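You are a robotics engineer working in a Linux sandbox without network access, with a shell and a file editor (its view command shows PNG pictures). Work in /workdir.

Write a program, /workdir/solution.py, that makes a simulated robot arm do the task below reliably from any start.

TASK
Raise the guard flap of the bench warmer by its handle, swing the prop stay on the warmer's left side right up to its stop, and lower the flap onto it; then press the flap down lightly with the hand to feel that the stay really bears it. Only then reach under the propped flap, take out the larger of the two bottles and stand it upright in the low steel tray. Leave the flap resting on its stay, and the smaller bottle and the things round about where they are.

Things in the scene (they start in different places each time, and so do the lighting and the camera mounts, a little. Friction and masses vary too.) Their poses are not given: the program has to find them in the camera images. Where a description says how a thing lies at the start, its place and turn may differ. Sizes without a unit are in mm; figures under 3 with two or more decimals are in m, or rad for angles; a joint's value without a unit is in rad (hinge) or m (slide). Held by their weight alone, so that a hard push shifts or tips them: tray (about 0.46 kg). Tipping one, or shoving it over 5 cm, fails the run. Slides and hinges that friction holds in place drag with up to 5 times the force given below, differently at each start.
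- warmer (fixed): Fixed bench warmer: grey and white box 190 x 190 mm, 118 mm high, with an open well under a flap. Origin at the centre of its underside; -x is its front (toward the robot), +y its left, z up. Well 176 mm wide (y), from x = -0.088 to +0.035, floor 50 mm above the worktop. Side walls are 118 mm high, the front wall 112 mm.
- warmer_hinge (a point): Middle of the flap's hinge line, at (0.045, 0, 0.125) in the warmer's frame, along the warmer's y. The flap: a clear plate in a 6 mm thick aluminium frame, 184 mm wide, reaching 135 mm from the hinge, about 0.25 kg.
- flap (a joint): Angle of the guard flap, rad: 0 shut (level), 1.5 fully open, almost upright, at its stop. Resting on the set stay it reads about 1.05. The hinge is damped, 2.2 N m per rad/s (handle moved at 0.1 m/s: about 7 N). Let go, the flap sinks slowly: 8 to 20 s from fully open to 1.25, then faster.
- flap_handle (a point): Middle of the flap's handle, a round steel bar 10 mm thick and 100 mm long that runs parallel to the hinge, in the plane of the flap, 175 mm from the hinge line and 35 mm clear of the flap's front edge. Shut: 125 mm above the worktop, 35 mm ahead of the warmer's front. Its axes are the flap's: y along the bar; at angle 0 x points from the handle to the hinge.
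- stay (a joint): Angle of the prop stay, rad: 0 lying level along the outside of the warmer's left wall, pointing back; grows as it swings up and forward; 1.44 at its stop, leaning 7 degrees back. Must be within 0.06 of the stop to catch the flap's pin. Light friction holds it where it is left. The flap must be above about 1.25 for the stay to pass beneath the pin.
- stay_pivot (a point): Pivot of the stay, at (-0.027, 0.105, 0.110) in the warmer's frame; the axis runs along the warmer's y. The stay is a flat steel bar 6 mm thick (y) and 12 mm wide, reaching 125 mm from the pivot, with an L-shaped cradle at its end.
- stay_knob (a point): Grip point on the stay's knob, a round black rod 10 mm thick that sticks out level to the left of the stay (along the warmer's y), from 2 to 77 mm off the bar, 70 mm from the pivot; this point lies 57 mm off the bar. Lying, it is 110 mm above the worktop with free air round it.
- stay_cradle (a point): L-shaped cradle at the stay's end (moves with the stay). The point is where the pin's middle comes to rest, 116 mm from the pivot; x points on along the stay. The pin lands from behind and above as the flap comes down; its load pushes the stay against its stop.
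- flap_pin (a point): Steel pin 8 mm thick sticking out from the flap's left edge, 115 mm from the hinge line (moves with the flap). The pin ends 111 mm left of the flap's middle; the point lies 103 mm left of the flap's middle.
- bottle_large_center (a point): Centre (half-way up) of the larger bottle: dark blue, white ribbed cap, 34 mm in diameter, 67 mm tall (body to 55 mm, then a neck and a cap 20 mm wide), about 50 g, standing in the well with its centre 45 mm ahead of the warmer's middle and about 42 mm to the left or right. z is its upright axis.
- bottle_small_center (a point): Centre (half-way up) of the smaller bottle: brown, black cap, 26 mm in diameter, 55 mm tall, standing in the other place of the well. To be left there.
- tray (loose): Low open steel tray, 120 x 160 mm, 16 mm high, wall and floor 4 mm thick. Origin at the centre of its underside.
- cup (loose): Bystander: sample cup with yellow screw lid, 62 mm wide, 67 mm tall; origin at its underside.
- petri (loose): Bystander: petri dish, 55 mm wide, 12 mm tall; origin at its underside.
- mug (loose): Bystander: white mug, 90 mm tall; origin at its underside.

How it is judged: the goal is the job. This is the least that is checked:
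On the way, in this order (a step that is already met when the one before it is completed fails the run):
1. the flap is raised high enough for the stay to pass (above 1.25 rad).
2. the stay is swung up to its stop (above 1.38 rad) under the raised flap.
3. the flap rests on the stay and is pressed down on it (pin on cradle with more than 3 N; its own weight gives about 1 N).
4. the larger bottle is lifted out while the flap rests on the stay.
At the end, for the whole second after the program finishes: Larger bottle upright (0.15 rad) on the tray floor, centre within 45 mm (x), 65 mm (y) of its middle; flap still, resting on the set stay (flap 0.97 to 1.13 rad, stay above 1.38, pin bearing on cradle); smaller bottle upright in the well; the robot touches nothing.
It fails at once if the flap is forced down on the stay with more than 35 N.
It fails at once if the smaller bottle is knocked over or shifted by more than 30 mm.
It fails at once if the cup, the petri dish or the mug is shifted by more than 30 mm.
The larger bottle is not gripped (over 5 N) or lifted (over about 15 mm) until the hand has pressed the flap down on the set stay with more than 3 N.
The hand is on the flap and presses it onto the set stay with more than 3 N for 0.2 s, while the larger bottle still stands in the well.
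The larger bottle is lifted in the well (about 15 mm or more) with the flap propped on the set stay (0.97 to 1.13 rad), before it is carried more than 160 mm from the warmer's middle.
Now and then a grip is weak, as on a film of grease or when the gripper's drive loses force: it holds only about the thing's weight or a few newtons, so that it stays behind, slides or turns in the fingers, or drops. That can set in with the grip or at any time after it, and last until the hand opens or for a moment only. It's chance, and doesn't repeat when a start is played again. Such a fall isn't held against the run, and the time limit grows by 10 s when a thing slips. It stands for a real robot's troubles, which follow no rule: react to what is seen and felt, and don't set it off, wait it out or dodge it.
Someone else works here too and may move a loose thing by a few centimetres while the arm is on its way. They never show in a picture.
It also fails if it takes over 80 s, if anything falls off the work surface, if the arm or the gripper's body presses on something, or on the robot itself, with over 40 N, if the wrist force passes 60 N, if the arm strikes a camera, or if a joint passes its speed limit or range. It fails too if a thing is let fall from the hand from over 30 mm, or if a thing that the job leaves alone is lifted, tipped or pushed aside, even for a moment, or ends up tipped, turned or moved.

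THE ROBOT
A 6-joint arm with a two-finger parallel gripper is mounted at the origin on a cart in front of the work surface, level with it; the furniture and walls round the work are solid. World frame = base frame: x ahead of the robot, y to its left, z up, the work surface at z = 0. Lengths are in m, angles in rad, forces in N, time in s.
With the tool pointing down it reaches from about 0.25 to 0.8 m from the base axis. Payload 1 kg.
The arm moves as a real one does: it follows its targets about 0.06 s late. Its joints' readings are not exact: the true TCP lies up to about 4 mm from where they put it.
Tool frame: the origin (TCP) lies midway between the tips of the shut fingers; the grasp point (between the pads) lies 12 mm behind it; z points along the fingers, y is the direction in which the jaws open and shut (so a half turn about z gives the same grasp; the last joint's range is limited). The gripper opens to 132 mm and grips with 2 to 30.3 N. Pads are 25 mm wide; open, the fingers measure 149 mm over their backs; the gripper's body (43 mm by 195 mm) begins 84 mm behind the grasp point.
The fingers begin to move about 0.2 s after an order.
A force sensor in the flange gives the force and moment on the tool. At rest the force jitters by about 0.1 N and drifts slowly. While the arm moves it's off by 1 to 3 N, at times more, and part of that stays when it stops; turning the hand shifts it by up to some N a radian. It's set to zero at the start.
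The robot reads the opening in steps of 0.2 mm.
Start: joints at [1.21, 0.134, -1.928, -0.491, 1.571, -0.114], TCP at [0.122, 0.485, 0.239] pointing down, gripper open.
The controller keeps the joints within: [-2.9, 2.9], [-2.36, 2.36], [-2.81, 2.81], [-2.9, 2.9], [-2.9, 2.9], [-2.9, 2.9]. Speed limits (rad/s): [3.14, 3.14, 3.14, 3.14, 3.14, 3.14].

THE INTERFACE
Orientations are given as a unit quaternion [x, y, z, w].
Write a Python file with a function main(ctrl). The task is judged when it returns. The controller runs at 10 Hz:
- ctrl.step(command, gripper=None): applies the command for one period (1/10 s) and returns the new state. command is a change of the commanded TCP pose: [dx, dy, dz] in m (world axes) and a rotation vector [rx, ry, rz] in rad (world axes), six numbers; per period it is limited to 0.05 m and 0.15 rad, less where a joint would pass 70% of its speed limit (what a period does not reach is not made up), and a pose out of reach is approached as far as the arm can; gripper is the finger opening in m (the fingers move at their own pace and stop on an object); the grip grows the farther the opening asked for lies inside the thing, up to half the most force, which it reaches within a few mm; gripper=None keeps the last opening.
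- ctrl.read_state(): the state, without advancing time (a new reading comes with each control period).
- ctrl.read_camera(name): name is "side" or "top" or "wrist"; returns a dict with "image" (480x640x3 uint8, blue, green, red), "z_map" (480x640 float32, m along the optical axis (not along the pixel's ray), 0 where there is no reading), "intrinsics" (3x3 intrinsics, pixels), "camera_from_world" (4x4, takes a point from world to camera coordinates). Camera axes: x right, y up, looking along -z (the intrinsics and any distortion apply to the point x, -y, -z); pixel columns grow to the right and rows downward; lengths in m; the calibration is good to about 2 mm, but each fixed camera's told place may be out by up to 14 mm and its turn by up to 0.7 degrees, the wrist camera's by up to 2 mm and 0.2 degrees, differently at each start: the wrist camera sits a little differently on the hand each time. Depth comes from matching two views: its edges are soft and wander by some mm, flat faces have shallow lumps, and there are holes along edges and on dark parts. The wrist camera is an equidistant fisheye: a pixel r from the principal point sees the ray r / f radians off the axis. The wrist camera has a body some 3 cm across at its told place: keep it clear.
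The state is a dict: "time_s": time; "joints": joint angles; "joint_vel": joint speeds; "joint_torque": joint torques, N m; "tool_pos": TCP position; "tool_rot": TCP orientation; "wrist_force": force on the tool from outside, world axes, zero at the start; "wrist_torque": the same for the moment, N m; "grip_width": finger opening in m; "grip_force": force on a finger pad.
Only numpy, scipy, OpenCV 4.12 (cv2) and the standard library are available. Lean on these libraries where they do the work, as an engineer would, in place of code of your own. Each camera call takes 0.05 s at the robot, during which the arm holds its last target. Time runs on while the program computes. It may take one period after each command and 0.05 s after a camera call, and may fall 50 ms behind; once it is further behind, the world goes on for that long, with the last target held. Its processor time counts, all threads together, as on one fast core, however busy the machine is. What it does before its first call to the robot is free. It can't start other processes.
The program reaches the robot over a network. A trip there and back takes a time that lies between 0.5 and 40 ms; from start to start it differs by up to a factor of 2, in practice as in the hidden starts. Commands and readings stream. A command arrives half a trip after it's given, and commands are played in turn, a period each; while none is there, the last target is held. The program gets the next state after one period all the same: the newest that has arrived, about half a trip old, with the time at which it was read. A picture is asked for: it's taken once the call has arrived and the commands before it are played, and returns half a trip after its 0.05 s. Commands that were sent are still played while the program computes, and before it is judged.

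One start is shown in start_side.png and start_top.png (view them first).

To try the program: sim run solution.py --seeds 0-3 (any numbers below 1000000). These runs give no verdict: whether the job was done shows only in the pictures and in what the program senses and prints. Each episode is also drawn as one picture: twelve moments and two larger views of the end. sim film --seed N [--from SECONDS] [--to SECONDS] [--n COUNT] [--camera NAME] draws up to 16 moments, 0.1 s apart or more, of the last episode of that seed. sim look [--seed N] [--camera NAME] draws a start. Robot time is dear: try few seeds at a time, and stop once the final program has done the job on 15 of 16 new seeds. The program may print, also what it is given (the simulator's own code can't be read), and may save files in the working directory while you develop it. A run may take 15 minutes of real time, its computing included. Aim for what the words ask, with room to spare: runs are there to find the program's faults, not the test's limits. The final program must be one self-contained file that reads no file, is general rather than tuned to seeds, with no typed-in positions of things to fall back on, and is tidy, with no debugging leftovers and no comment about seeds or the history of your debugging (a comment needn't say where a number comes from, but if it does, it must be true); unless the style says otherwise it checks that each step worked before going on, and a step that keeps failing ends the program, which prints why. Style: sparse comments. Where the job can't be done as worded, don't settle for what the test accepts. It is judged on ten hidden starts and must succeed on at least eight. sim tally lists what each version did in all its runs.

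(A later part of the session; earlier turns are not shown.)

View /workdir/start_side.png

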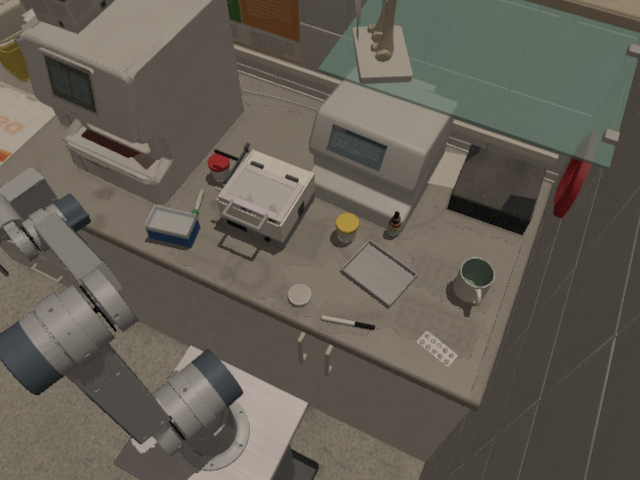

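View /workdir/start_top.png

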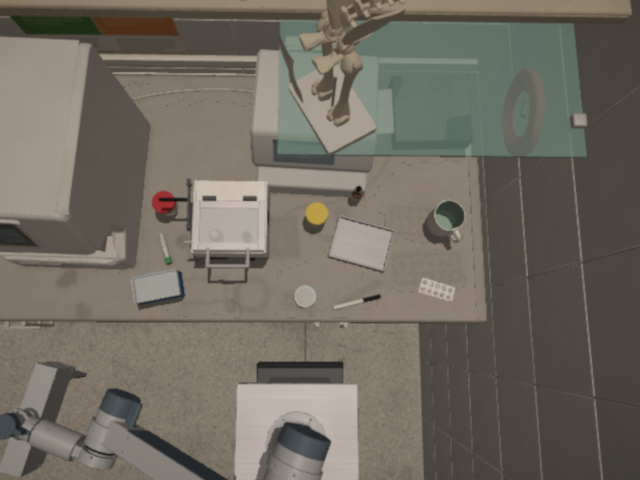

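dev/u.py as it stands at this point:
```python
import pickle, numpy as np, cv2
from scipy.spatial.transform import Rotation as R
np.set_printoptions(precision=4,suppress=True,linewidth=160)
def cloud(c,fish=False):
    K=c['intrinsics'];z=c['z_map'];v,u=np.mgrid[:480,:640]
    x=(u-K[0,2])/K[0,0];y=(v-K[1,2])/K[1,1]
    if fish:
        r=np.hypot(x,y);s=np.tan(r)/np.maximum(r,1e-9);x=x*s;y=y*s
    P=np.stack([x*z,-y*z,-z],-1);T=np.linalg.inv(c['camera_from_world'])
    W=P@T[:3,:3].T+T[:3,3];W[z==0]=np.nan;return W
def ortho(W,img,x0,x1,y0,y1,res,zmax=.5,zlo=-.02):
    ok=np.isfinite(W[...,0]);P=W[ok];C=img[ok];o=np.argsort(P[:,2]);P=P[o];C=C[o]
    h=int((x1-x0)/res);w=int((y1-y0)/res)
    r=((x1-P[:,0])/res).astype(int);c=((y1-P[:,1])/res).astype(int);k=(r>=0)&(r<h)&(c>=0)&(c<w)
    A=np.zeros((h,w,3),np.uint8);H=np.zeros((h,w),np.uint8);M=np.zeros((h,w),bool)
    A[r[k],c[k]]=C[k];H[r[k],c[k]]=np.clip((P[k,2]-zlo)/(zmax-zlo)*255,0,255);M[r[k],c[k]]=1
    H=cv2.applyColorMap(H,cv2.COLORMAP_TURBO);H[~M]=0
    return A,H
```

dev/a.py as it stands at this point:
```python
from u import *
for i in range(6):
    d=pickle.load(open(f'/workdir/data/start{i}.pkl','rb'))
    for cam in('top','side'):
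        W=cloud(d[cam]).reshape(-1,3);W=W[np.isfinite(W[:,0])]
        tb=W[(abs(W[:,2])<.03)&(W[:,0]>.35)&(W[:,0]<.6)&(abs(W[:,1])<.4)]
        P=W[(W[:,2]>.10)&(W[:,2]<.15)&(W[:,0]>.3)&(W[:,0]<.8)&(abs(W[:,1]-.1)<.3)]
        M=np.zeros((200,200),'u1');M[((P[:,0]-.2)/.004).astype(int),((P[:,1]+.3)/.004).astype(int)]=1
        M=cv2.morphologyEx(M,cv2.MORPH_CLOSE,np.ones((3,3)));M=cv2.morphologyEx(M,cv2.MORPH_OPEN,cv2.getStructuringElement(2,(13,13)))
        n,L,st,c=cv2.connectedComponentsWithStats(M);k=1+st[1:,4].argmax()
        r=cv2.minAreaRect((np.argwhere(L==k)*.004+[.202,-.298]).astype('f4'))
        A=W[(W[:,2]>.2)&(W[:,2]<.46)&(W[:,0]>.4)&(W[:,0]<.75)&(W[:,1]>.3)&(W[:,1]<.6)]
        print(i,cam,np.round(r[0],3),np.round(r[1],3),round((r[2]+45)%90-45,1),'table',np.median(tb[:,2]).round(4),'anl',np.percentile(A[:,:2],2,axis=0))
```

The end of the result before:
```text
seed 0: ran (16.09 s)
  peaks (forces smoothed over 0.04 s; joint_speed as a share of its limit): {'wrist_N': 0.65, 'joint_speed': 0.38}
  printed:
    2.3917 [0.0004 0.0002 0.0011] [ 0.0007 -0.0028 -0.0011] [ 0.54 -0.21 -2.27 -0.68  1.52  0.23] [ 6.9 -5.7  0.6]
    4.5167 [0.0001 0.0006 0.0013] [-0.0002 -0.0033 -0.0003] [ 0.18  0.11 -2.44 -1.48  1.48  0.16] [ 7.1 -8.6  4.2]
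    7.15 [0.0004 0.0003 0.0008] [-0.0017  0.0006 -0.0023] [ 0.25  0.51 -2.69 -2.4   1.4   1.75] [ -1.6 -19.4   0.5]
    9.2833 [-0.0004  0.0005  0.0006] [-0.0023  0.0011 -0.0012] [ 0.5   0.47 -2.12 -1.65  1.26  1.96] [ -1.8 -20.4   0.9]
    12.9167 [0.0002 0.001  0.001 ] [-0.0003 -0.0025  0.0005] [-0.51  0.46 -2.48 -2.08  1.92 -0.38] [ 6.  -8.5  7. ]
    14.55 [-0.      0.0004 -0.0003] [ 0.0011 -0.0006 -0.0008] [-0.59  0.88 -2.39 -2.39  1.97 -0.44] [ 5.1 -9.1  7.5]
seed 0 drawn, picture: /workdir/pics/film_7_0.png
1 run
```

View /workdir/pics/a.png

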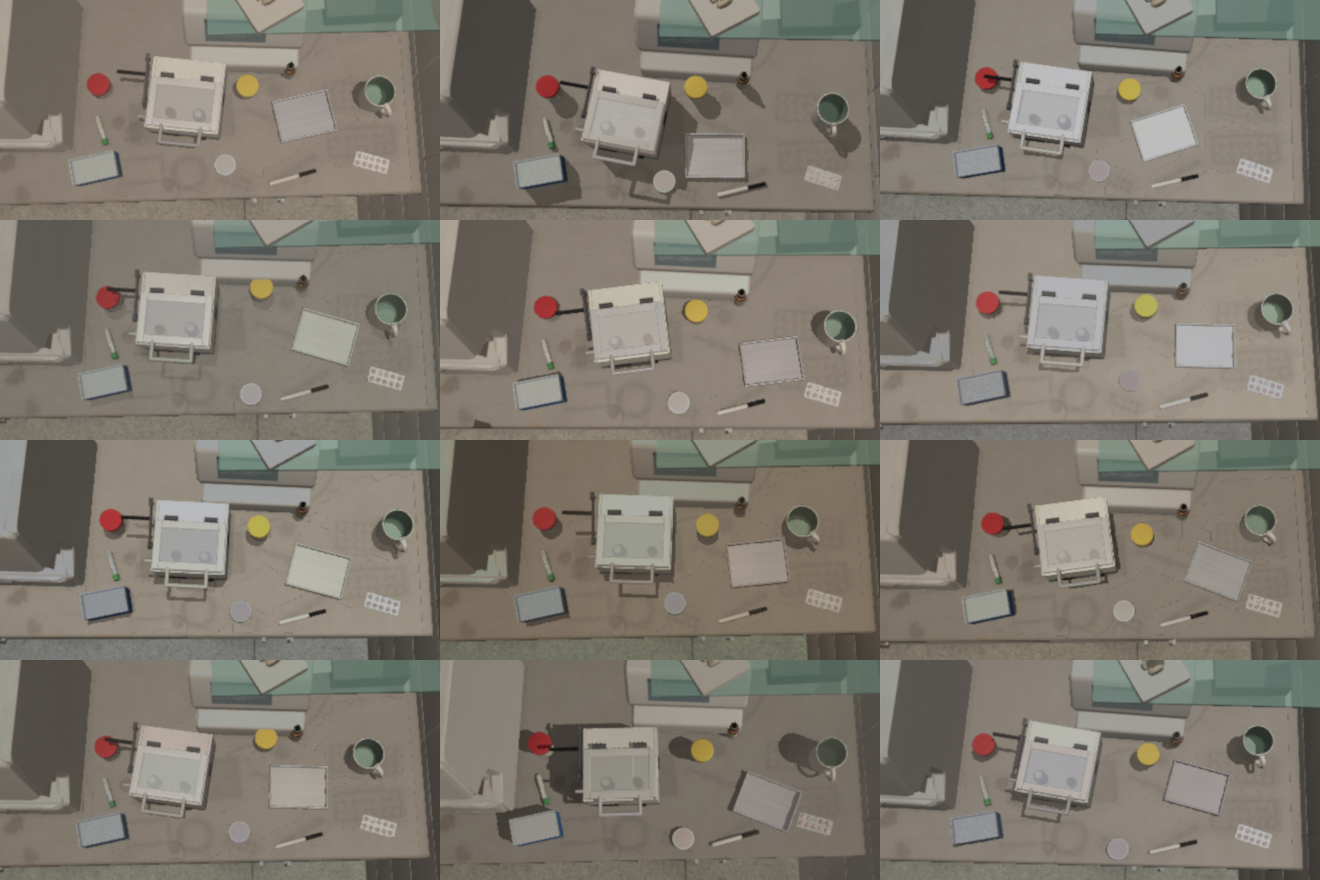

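```bash
cd /workdir/dev; cat > k.py <<'E'
from u import *
from scipy.optimize import least_squares
log,pics=pickle.load(open('../data/p1.pkl','rb'))
Q=np.array([s['joints'] for s in log]);P=np.array([s['tool_pos'] for s in log]);RR=R.from_quat([s['tool_rot'] for s in log])
def fk(x,q):
    d1,a2,a3,d4,d5,d6,o2,o3,e=x
    q1,q2,q3,q4,q5,q6=q.T
    A=q2;B=q2-q3;C=q2-q3+q4
    r=a2*np.sin(A)+a3*np.sin(B)+d5*np.sin(C)+o2*np.cos(A)+o3*np.cos(B)+e;z=d1+a2*np.cos(A)+a3*np.cos(B)+d5*np.cos(C)-o2*np.sin(A)-o3*np.sin(B)
    return np.c_[r*np.cos(q1)-d4*np.sin(q1),r*np.sin(q1)+d4*np.cos(q1),z]+d6*RR.as_matrix()[:,:,2]
r=least_squares(lambda x:(fk(x,Q)-P).ravel(),[.1,.3,.3,.05,.1,.2,0,0,0]);print(r.x,np.abs(r.fun).max())
for sg in (1,-1):
  for s6 in (1,-1):
    M=R.from_euler('ZYZ',np.c_[Q[:,0],Q[:,1]-Q[:,2]+Q[:,3],sg*Q[:,4]])
    E=(M*R.from_euler('y',s6*Q[:,5])).inv()*RR
    print(sg,s6,E.as_matrix().std(0).max(),E[0].as_matrix().round(2).tolist())
    E=(M*R.from_euler('x',s6*Q[:,5])).inv()*RR
    print(sg,s6,E.as_matrix().std(0).max())
F=np.array([s['wrist_force'] for s in log]);A=np.concatenate([RR.as_matrix(),np.tile(np.eye(3),(len(F),1,1))],2).reshape(-1,6)
x=np.linalg.lstsq(A,F.ravel(),rcond=None)[0];print(x,(A@x-F.ravel()).std());print((A@x-F.ravel()).reshape(-1,3)[::6].round(1))
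print([s['grip_width'] for s in log[43:58]],[s['grip_width'] for s in log[67:76]])
print(np.array([np.r_[s['time_s'],s['cmd']-s['tool_pos']] for s in log[:25]]))
cv2.imwrite('../pics/b.png',np.vstack([np.hstack([pics[i]['wrist']['image'],cv2.applyColorMap(np.clip(np.nan_to_num(cloud(pics[i]['wrist'],1)[...,2],nan=-1)*1600+25,0,255).astype('u1'),cv2.COLORMAP_TURBO)]) for i in (0,1,2)]))
cv2.imwrite('../pics/c.png',np.vstack([np.hstack([pics[i]['wrist']['image'],cv2.applyColorMap(np.clip(np.nan_to_num(cloud(pics[i]['wrist'],1)[...,2],nan=-1)*(1600 if i==3 else 5000)+25,0,255).astype('u1'),cv2.COLORMAP_TURBO)]) for i in (3,4,5)]))
E
python3 k.py
```

View /workdir/pics/b.png

View /workdir/pics/c.png

View /workdir/pics/film_7_0.png

```text
[ 0.2508  0.3629  0.3313  0.0568  0.1562  0.2156 -0.      0.      0.    ] 1.1978007474766628e-10
1 1 0.8045581348657505 [[0.23, -0.97, 0.0], [0.0, -0.0, -1.0], [0.97, 0.23, 0.0]]
1 1 0.5356691608014806
1 -1 2.2162414793905124e-16 [[0.0, -1.0, 0.0], [0.0, -0.0, -1.0], [1.0, 0.0, 0.0]]
1 -1 0.5356691608014806
-1 1 0.2672794846738874 [[0.0, 1.0, -0.0], [-0.0, 0.0, 1.0], [1.0, 0.0, 0.0]]
-1 1 0.520756428624856
-1 -1 0.7852132640047557 [[-0.23, 0.97, -0.0], [-0.0, 0.0, 1.0], [0.97, 0.23, -0.0]]
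-1 -1 0.5985569506828379
[10.2396 -0.691   1.4165 -2.6669 -9.5006  0.9496] 0.5438559242135925
[[-0.7  0.7 -0.7]
 [ 0.8 -0.3 -0.2]
 [ 0.9  1.1 -0.2]
 [-1.1 -0.1 -0.1]
 [ 0.3 -0.6  1. ]
 [-0.1  0.8 -0.5]
 [ 0.  -0.5  0.7]
 [-0.1 -0.2  0.4]
 [-0.4 -0.1 -1.3]
 [-1.2  0.  -0.3]
 [ 0.5  0.2  0.1]
 [ 0.4 -0.3 -0. ]
 [ 0.7  0.4 -0.2]
 [-0.2 -0.   0.9]
 [ 0.7  0.8 -0.4]
 [ 0.8 -1.1  0.6]
 [ 0.   0.1 -0.1]
 [ 1.3 -0.6  1.5]
 [ 0.5  0.3  0.1]
 [ 0.9 -0.2  0.8]
 [ 0.1 -0.1  0.2]
 [ 0.5 -0.4 -1.2]
 [ 0.5  0.3 -0.3]]
[0.13173800000000002, 0.13173800000000002, 0.12198700000000001, 0.09969900000000001, 0.07581900000000001, 0.051541000000000003, 0.041392000000000005, 0.040198000000000005, 0.039999, 0.039999, 0.039999, 0.039999, 0.039999, 0.039999, 0.039999] [0.039999, 0.039999, 0.030248, 0.008358, 0.000995, 0.000398, 0.000398, 0.000398, 0.000398]
[[ 0.0917  0.0015 -0.0017  0.0002]
 [ 0.1917  0.0046 -0.0054  0.0006]
 [ 0.2917  0.0063 -0.0072  0.0008]
 [ 0.3917  0.0074 -0.0085  0.0007]
 [ 0.4917  0.0083 -0.0098  0.0005]
 [ 0.5917  0.0091 -0.0109  0.0005]
 [ 0.6917  0.01   -0.0119  0.0006]
 [ 0.7917  0.0107 -0.0126  0.0007]
 [ 0.8917  0.0112 -0.0131  0.0008]
 [ 0.9917  0.0115 -0.0134  0.0008]
 [ 1.0917  0.0115 -0.0133  0.0007]
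 [ 1.1917  0.0113 -0.013   0.0007]
 [ 1.2917  0.0108 -0.0124  0.0006]
 [ 1.3917  0.0101 -0.0115  0.0005]
 [ 1.4917  0.0091 -0.0104  0.0003]
 [ 1.5917  0.0079 -0.009   0.0001]
 [ 1.6917  0.0065 -0.0073 -0.0001]
 [ 1.7917  0.0047 -0.0053 -0.0003]
 [ 1.8917  0.0028 -0.0033 -0.0006]
 [ 1.9917  0.0006 -0.0012 -0.0009]
 [ 2.0917 -0.0004 -0.0002 -0.0011]
 [ 2.1917 -0.0004 -0.0002 -0.0011]
 [ 2.2917 -0.0004 -0.0002 -0.0011]
 [ 2.3917 -0.0004 -0.0002 -0.0011]
 [ 2.7167  0.0009 -0.002  -0.002 ]]
```

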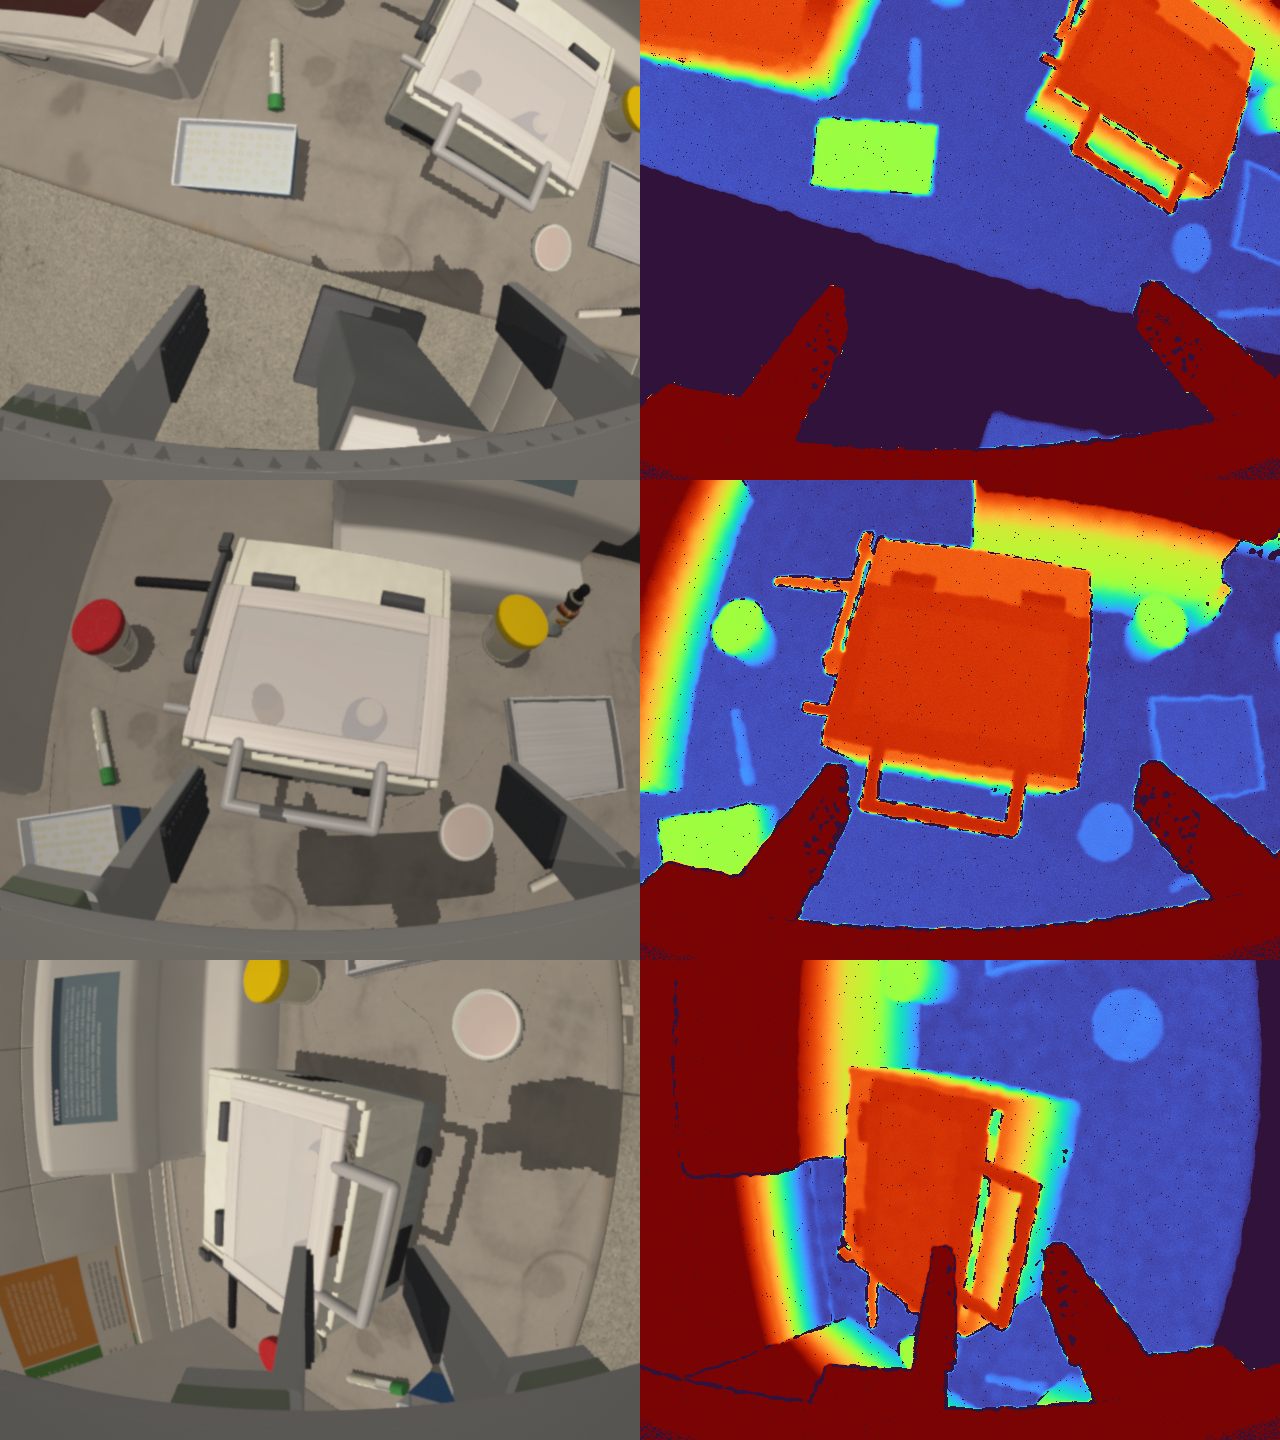

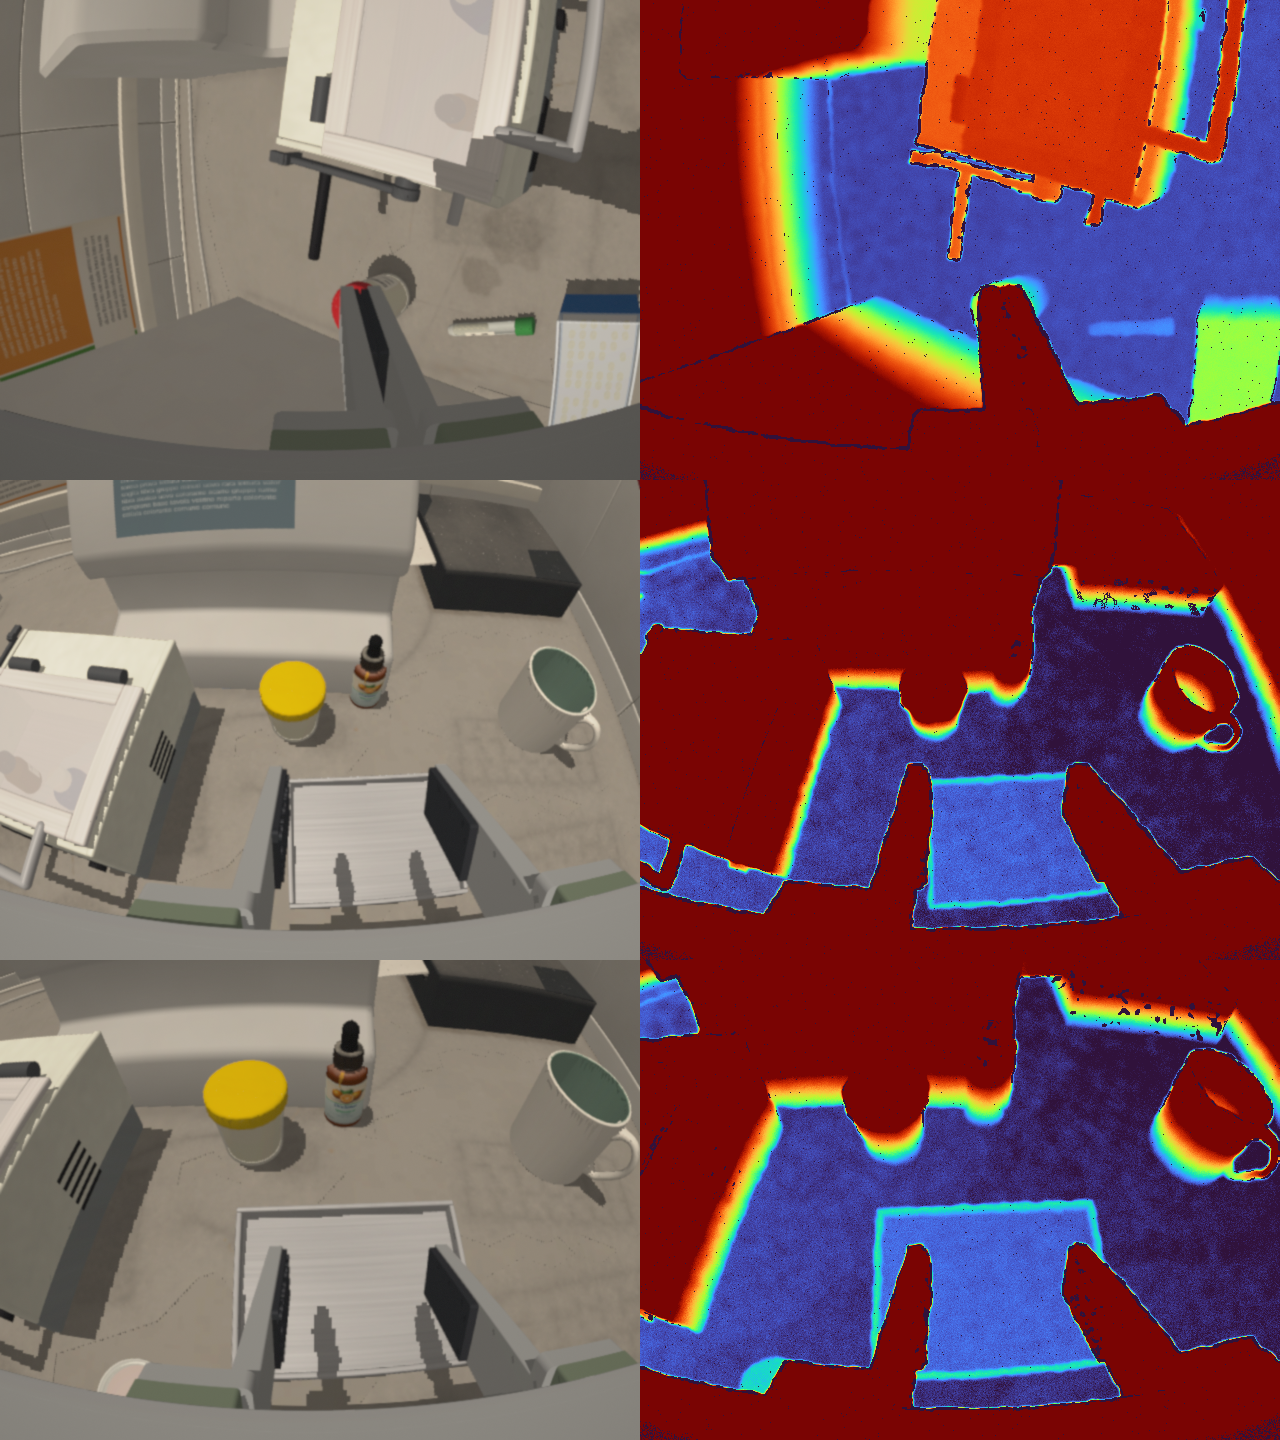

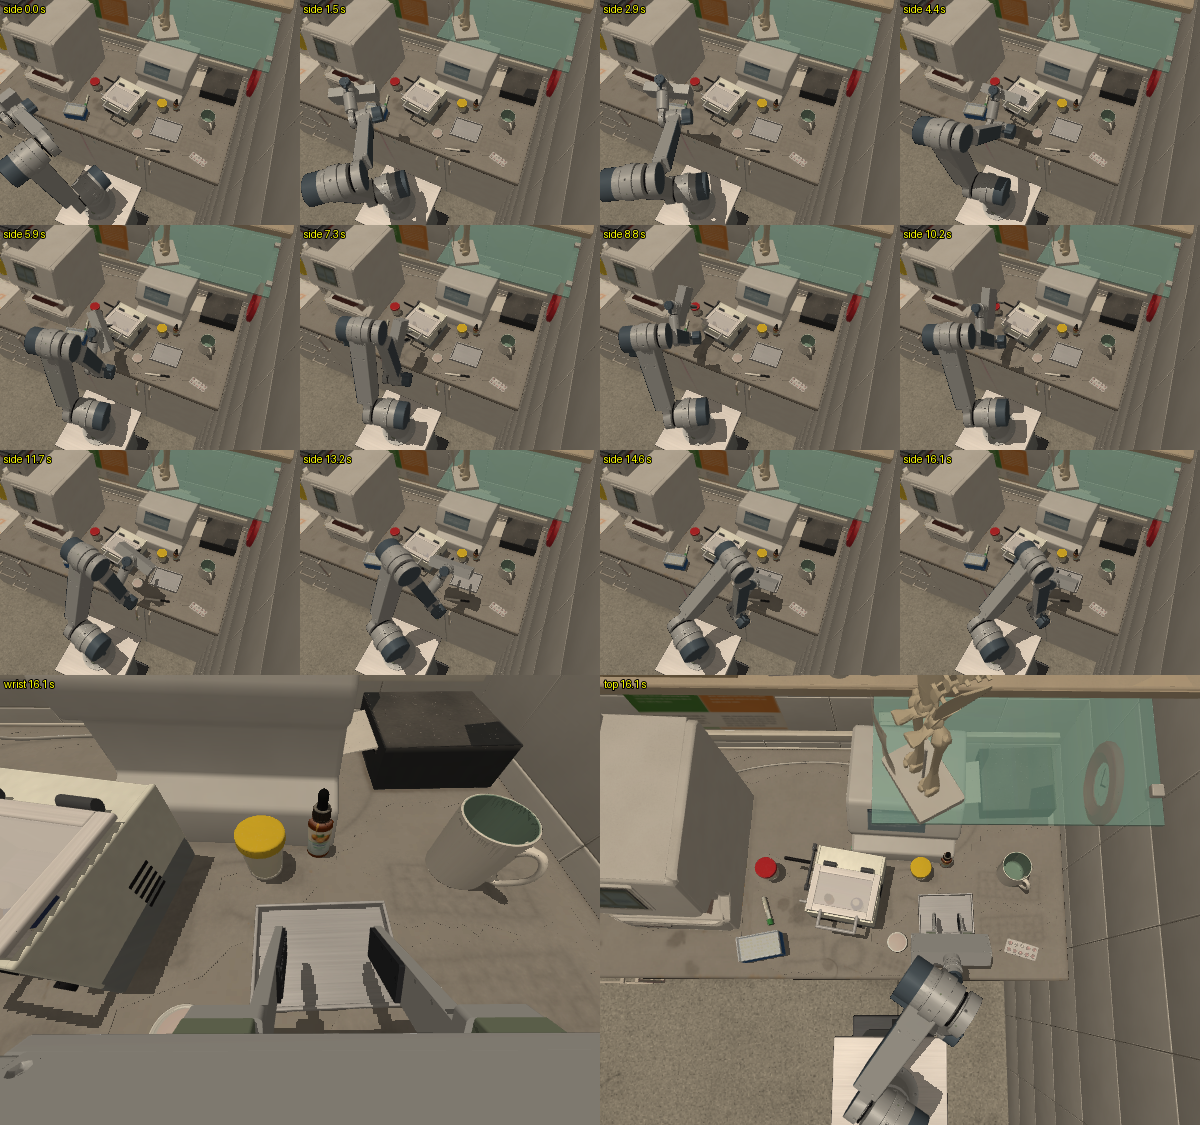

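```bash
cd /workdir/dev; cat > a.py <<'E'
from u import *
from scipy.optimize import least_squares
log,pics=pickle.load(open('../data/p1.pkl','rb'))
def box(p,c,h):
    d=abs(p-c)-h;return np.linalg.norm(np.maximum(d,0),axis=1)+np.minimum(d.max(1),0)
def rod(p,a,b,r):
    a=np.array(a);d=np.array(b)-a;t=np.clip((p-a)@d/(d@d),0,1);return np.linalg.norm(p-a-t[:,None]*d,axis=1)-r
def sdf(p):
    return np.min([box(p,[0,0,.059],[.095,.095,.059]),box(p,[-.0225,0,.125],[.0675,.092,.003]),rod(p,[-.13,-.05,.125],[-.13,.05,.125],.005),rod(p,[-.13,-.05,.125],[-.09,-.05,.125],.004),rod(p,[-.13,.05,.125],[-.09,.05,.125],.004),rod(p,[.043,.11,.11],[.043,.18,.11],.005)],0)
def loc(P,x): return R.from_euler('z',-x[3]).apply(P-x[:3])
ims=[]
for i in range(6):
    W=cloud(pics[i]['wrist'],1);P=W[::2,::2].reshape(-1,3);P=P[np.isfinite(P[:,0])]
    T=P[(abs(P[:,2])<.008)&(P[:,0]>.33)];pl=least_squares(lambda a:a[0]+(T[:,:2]-[.5,.1])@a[1:]-T[:,2],[0,0,0],loss='cauchy',f_scale=.001).x
    x=np.array([.568,.144,0,-.12])
    for g in(.02,.008,.005):
        S=P[(abs(sdf(loc(P,x)))<g)&(P[:,2]>.03)]
        r=least_squares(lambda x:sdf(loc(S,x)),x,loss='soft_l1',f_scale=.001);x=r.x
    print(i,x,len(S),r.fun.std().round(4),'plane',pl)
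    L=loc(W.reshape(-1,3),x);C=pics[i]['wrist']['image'].reshape(-1,3)
    k=np.isfinite(L[:,0])&(L[:,2]>.02)&(L[:,2]<.15)&(abs(L[:,0])<.16)&(L[:,1]>-.12)&(L[:,1]<.2)
    if i in(1,2,3):
        im=np.zeros((1000,640,3),'u1');l=L[k]
        im[np.clip(((.16-l[:,0])*2000).astype(int),0,639),((.2-l[:,1])*2000).astype(int)]=C[k]
        im[np.clip(660+((.15-l[:,2])*2000).astype(int),0,999),((.16+l[:,0])*2000).astype(int)]=C[k]
        cv2.rectangle(im,(210,130),(590,510),(0,255,0));cv2.rectangle(im,(300,580),(500,580),(0,0,255));cv2.line(im,(30,234),(180,234),(0,0,255))
        cv2.circle(im,(60,710),10,(0,0,255));cv2.circle(im,(406,740),10,(0,0,255));cv2.rectangle(im,(130,724),(510,960),(0,255,0))
        ims.append(im)
    s=pics[i]['s'];F=R.from_quat(s['tool_rot']).inv().apply(P-s['tool_pos'])
    if i in (0,4):
      for z in np.arange(0,-.1,-.01):
        f=F[(abs(F[:,2]-z+.002)<.002)&(abs(F[:,0])<.03)&(abs(F[:,1])<.11)]
        a=f[f[:,1]>0];b=f[f[:,1]<0]
        if len(a) and len(b):print('  z',round(z,3),np.percentile(a[:,1],[3,97]),np.percentile(b[:,1],[3,97]),np.percentile(f[:,0],[3,97]))
    if i in(0,1,3):
      for z in(.03,.08,.13,.18,.23):
        a=P[(abs(P[:,2]-z)<.02)&(P[:,1]>.41)&(P[:,0]>.4)&(P[:,0]<.7)]
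        if len(a)>20:print('  anl',z,np.percentile(a[:,:2],1,axis=0))
cv2.imwrite('../pics/a.png',np.hstack(ims))
E
python3 a.py
```

View /workdir/pics/a.png

```text
0 [ 0.5653  0.1265  0.0005 -0.167 ] 7164 0.0014 plane [-0.0041 -0.0066  0.0035]
  z 0.0 [0.0664 0.0905] [-0.0697 -0.0664] [-0.0172  0.0103]
  z -0.01 [0.0659 0.0837] [-0.0807 -0.0655] [-0.0123  0.0112]
  z -0.02 [0.066  0.0848] [-0.0787 -0.065 ] [-0.0098  0.0114]
  z -0.03 [0.0656 0.0766] [-0.0727 -0.0651] [-0.0113  0.0112]
  z -0.04 [0.0661 0.079 ] [-0.0761 -0.0649] [-0.0161  0.0113]
  z -0.05 [0.0661 0.0736] [-0.0727 -0.0652] [-0.0108  0.0112]
  z -0.06 [0.0687 0.0748] [-0.077  -0.0674] [-0.0113  0.0116]
  z -0.07 [0.0682 0.075 ] [-0.0755 -0.0674] [-0.0099  0.0114]
  z -0.08 [0.046  0.0751] [-0.094  -0.0571] [-0.0019  0.0118]
  z -0.09 [0.0179 0.0705] [-0.0918 -0.0347] [0.0075 0.0179]
  anl 0.03 [0.4159 0.4252]
  anl 0.08 [0.4017 0.412 ]
  anl 0.13 [0.4487 0.4371]
1 [ 0.5671  0.1331  0.0016 -0.1559] 12850 0.0015 plane [-0.0032 -0.0066  0.005 ]
  anl 0.03 [0.4226 0.4195]
  anl 0.08 [0.4039 0.4142]
  anl 0.13 [0.555  0.4317]
  anl 0.18 [0.6518 0.4309]
2 [ 0.5664  0.1287  0.0022 -0.1702] 9623 0.0013 plane [-0.0026 -0.0016  0.0017]
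3 [ 0.5683  0.1355  0.0016 -0.1657] 11208 0.0015 plane [-0.0032 -0.0027 -0.    ]
  anl 0.03 [0.4241 0.4218]
  anl 0.08 [0.6136 0.4196]
  anl 0.13 [0.6032 0.4258]
  anl 0.18 [0.6188 0.4285]
  anl 0.23 [0.631  0.4239]
4 [ 0.5651  0.1279 -0.0028 -0.1639] 9481 0.0012 plane [-0.0011 -0.0048  0.0073]
  z 0.0 [0.0308 0.041 ] [-0.0376 -0.0299] [-0.0157  0.0111]
  z -0.01 [0.0298 0.0371] [-0.0392 -0.0295] [-0.0127  0.0112]
  z -0.02 [0.03   0.0434] [-0.0392 -0.0294] [-0.0108  0.0113]
  z -0.03 [0.0301 0.04  ] [-0.0376 -0.0295] [-0.0107  0.0113]
  z -0.04 [0.0303 0.0383] [-0.0375 -0.0293] [-0.0103  0.0117]
  z -0.05 [0.0302 0.0378] [-0.0374 -0.03  ] [-0.0105  0.0112]
  z -0.06 [0.033  0.0429] [-0.0399 -0.032 ] [-0.0118  0.0115]
  z -0.07 [0.0331 0.0395] [-0.0543 -0.0319] [-0.0094  0.0117]
  z -0.08 [0.033  0.0625] [-0.0757 -0.0317] [-0.0012  0.0123]
  z -0.09 [0.0244 0.0566] [-0.0557 -0.0318] [0.0089 0.0182]
5 [ 0.5654  0.1275 -0.0026 -0.1676] 6660 0.001 plane [-0.0007 -0.0037  0.0073]
```

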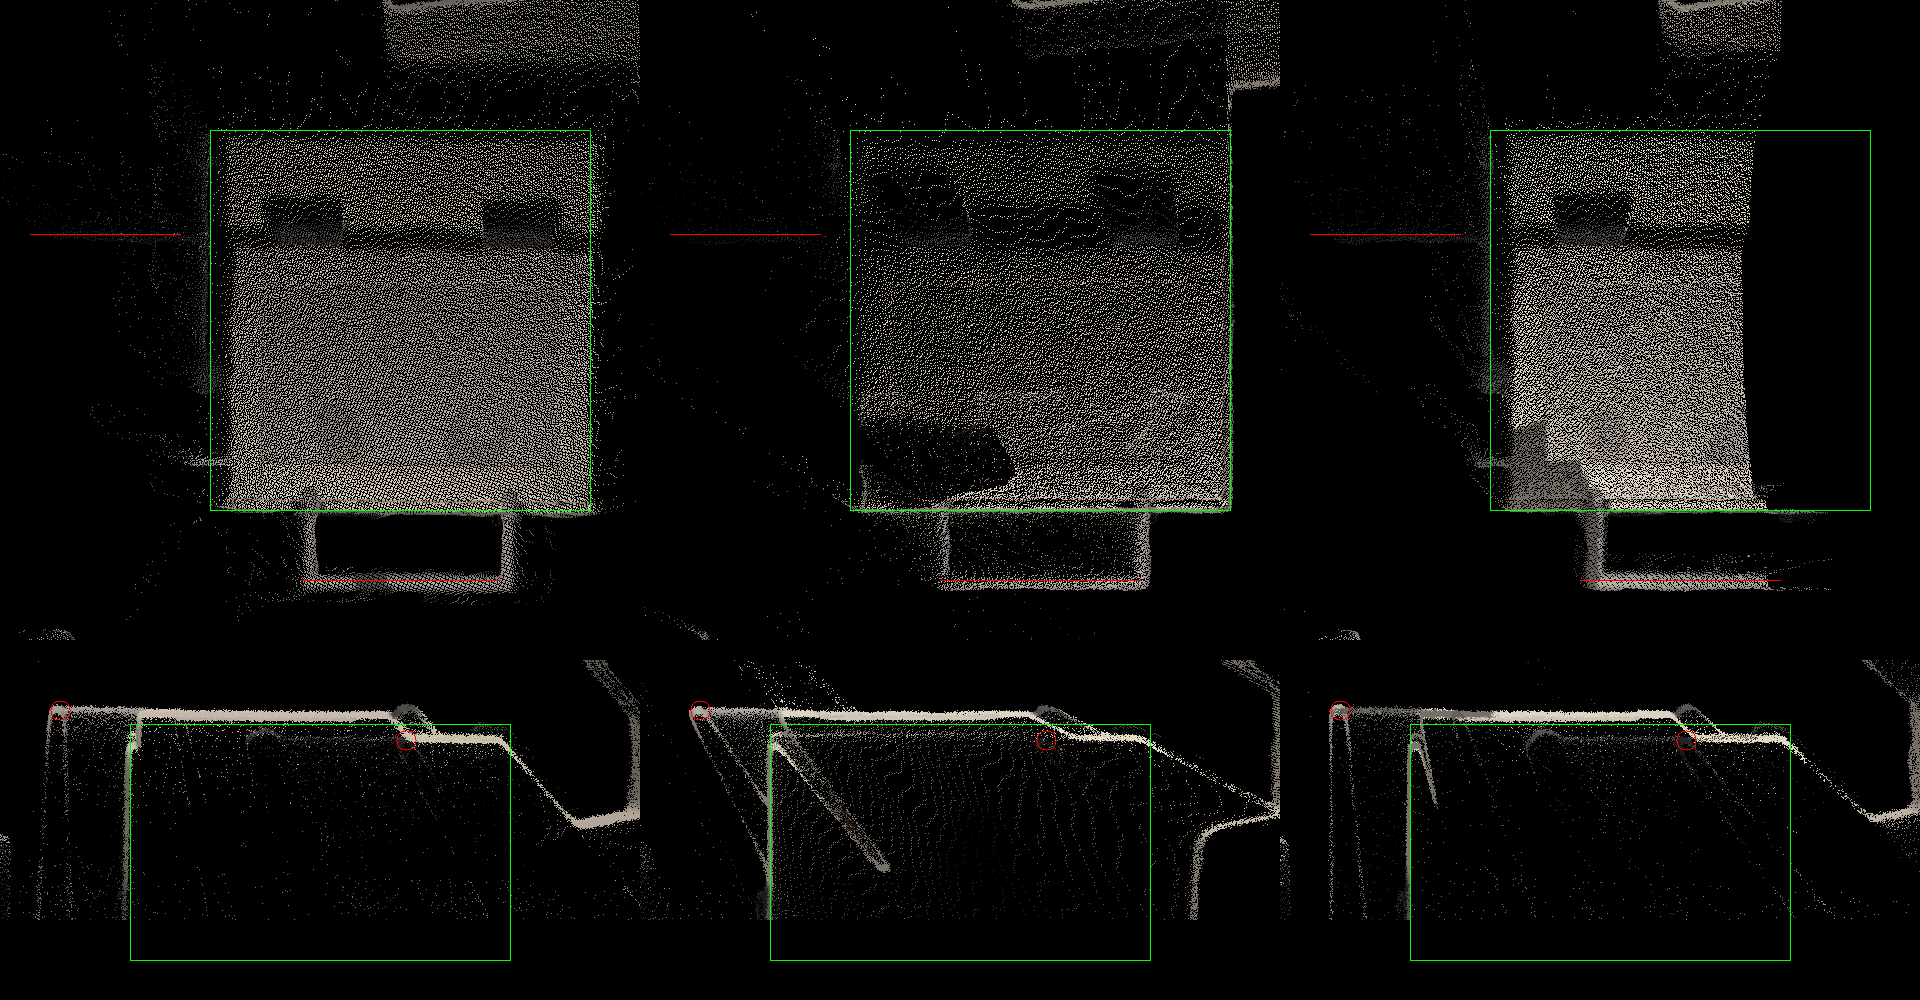

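```bash
cd /workdir/dev; cat > a.py <<'E'
from u import *
import time
from scipy.optimize import least_squares
log,pics=pickle.load(open('../data/p1.pkl','rb'))
def box(p,c,h):
    d=abs(p-c)-h;return np.linalg.norm(np.maximum(d,0),axis=1)+np.minimum(d.max(1),0)
def rod(p,a,b,r):
    a=np.array(a);d=np.array(b)-a;t=np.clip((p-a)@d/(d@d),0,1);return np.linalg.norm(p-a-t[:,None]*d,axis=1)-r
def sdf(p):
    return np.min([box(p,[0,0,.058],[.095,.095,.058]),box(p,[-.0225,0,.114],[.0675,.092,.014]),rod(p,[-.13,-.05,.125],[-.13,.05,.125],.005),rod(p,[-.13,-.05,.125],[-.09,-.05,.125],.004),rod(p,[-.13,.05,.125],[-.09,.05,.125],.004),rod(p,[.043,.11,.11],[.043,.18,.11],.005)],0)
def loc(P,x): return R.from_euler('z',-x[3]).apply(P-x[:3])
ims=[]
for i in range(6):
    c=pics[i]['wrist'];W=cloud(c,1);eye=np.linalg.inv(c['camera_from_world'])[:3,3]
    N=np.cross(W[2:-2,4:]-W[2:-2,:-4],W[4:,2:-2]-W[:-4,2:-2]);W=W[2:-2,2:-2];V=W-eye
    ok=abs((N*V).sum(-1))>.3*np.linalg.norm(N,axis=-1)*np.linalg.norm(V,axis=-1);W[~ok]=np.nan
    P=W[::2,::2].reshape(-1,3);P=P[np.isfinite(P[:,0])]
    x=np.array([.568,.144,0,-.12])
    for g in(.025,.008,.004):
        S=P[(abs(sdf(loc(P,x)))<g)&(P[:,2]>.03)]
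        r=least_squares(lambda x:sdf(loc(S,x)),x,loss='soft_l1',f_scale=.001);x=r.x
    print(i,x,len(S),r.fun.std().round(4))
    L=loc(W.reshape(-1,3),x);C=c['image'][2:-2,2:-2].reshape(-1,3)
    def m(c,h): 
        a=L[(abs(L-c)<h).all(1)];return (np.median(a,0)*1000).round(1) if len(a)>5 else None
    print('   plate',m([-.02,0,.125],[.03,.05,.01]),'frame',m([-.02,.085,.125],[.03,.004,.01]),'rear',m([.075,0,.12],[.01,.05,.01]),'handle',m([-.13,0,.125],[.012,.03,.012]),'knob',m([.043,.15,.11],[.012,.02,.012]),'table',m([-.15,0,0],[.03,.1,.01]))
    k=np.isfinite(L[:,0])&(L[:,2]>.02)&(L[:,2]<.15)&(abs(L[:,0])<.16)&(L[:,1]>-.12)&(L[:,1]<.2)
    if i in(1,2,3):
        im=np.zeros((1000,640,3),'u1');l=L[k];C=np.maximum(C,110)
        im[np.clip(((.16-l[:,0])*2000).astype(int),0,639),((.2-l[:,1])*2000).astype(int)]=C[k]
        im[np.clip(660+((.15-l[:,2])*2000).astype(int),0,999),((.16+l[:,0])*2000).astype(int)]=C[k]
        cv2.rectangle(im,(210,130),(590,510),(0,255,0));cv2.rectangle(im,(300,580),(500,580),(0,0,255));cv2.line(im,(30,234),(180,234),(0,0,255))
        cv2.circle(im,(60,710),10,(0,0,255));cv2.circle(im,(406,740),10,(0,0,255));cv2.rectangle(im,(130,724),(510,960),(0,255,0))
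        ims.append(im)
cv2.imwrite('../pics/a.png',np.hstack(ims))
E
python3 a.py
```

View /workdir/pics/a.png

```text
0 [ 0.5656  0.1287 -0.0054 -0.1676] 6526 0.0012
   plate [-21.6   2.3 127.3] frame [-21.9  85.  128.9] rear [ 73.7 -15.5 115.8] handle [-131.7    2.2  131.1] knob None table [-150.5    7.2    2.1]
1 [ 0.5669  0.1315 -0.0043 -0.144 ] 12496 0.0012
   plate [-21.6  -0.3 127.3] frame [-24.9  83.3 129.1] rear [ 74.8   0.2 116.1] handle [-131.3   -1.6  131.2] knob [ 43.3 146.7 115.6] table [-160.4   -6.7    1.9]
2 [ 0.566   0.1273 -0.0036 -0.1684] 8158 0.001
   plate [-23.   -3.9 127.2] frame [-21.6  84.6 128.9] rear [ 76.4   3.1 116.7] handle [-132.3   -3.6  130.2] knob [ 39.7 146.5 114.1] table [-152.3  -28.1    1.3]
3 [ 0.5692  0.1345 -0.0042 -0.1392] 10112 0.0012
   plate [-22.5  10.8 127.2] frame [-27.9  82.6 128.6] rear [ 74.8   7.8 116.4] handle [-132.1    2.2  130.6] knob [ 43.2 147.1 115.4] table [-154.    28.7    1.3]
4 [ 0.5664  0.1276 -0.0024 -0.1638] 8357 0.001
   plate [-18.4 -11.3 127.3] frame None rear [ 74.7  -6.2 116.4] handle [-130.   -29.4  131.1] knob None table [-130.9   -5.4    1.6]
5 [ 0.5664  0.1273 -0.0015 -0.1675] 6022 0.0009
   plate None frame None rear [ 76.  -26.4 115.8] handle None knob None table [-127.4  -63.4    0.7]
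```

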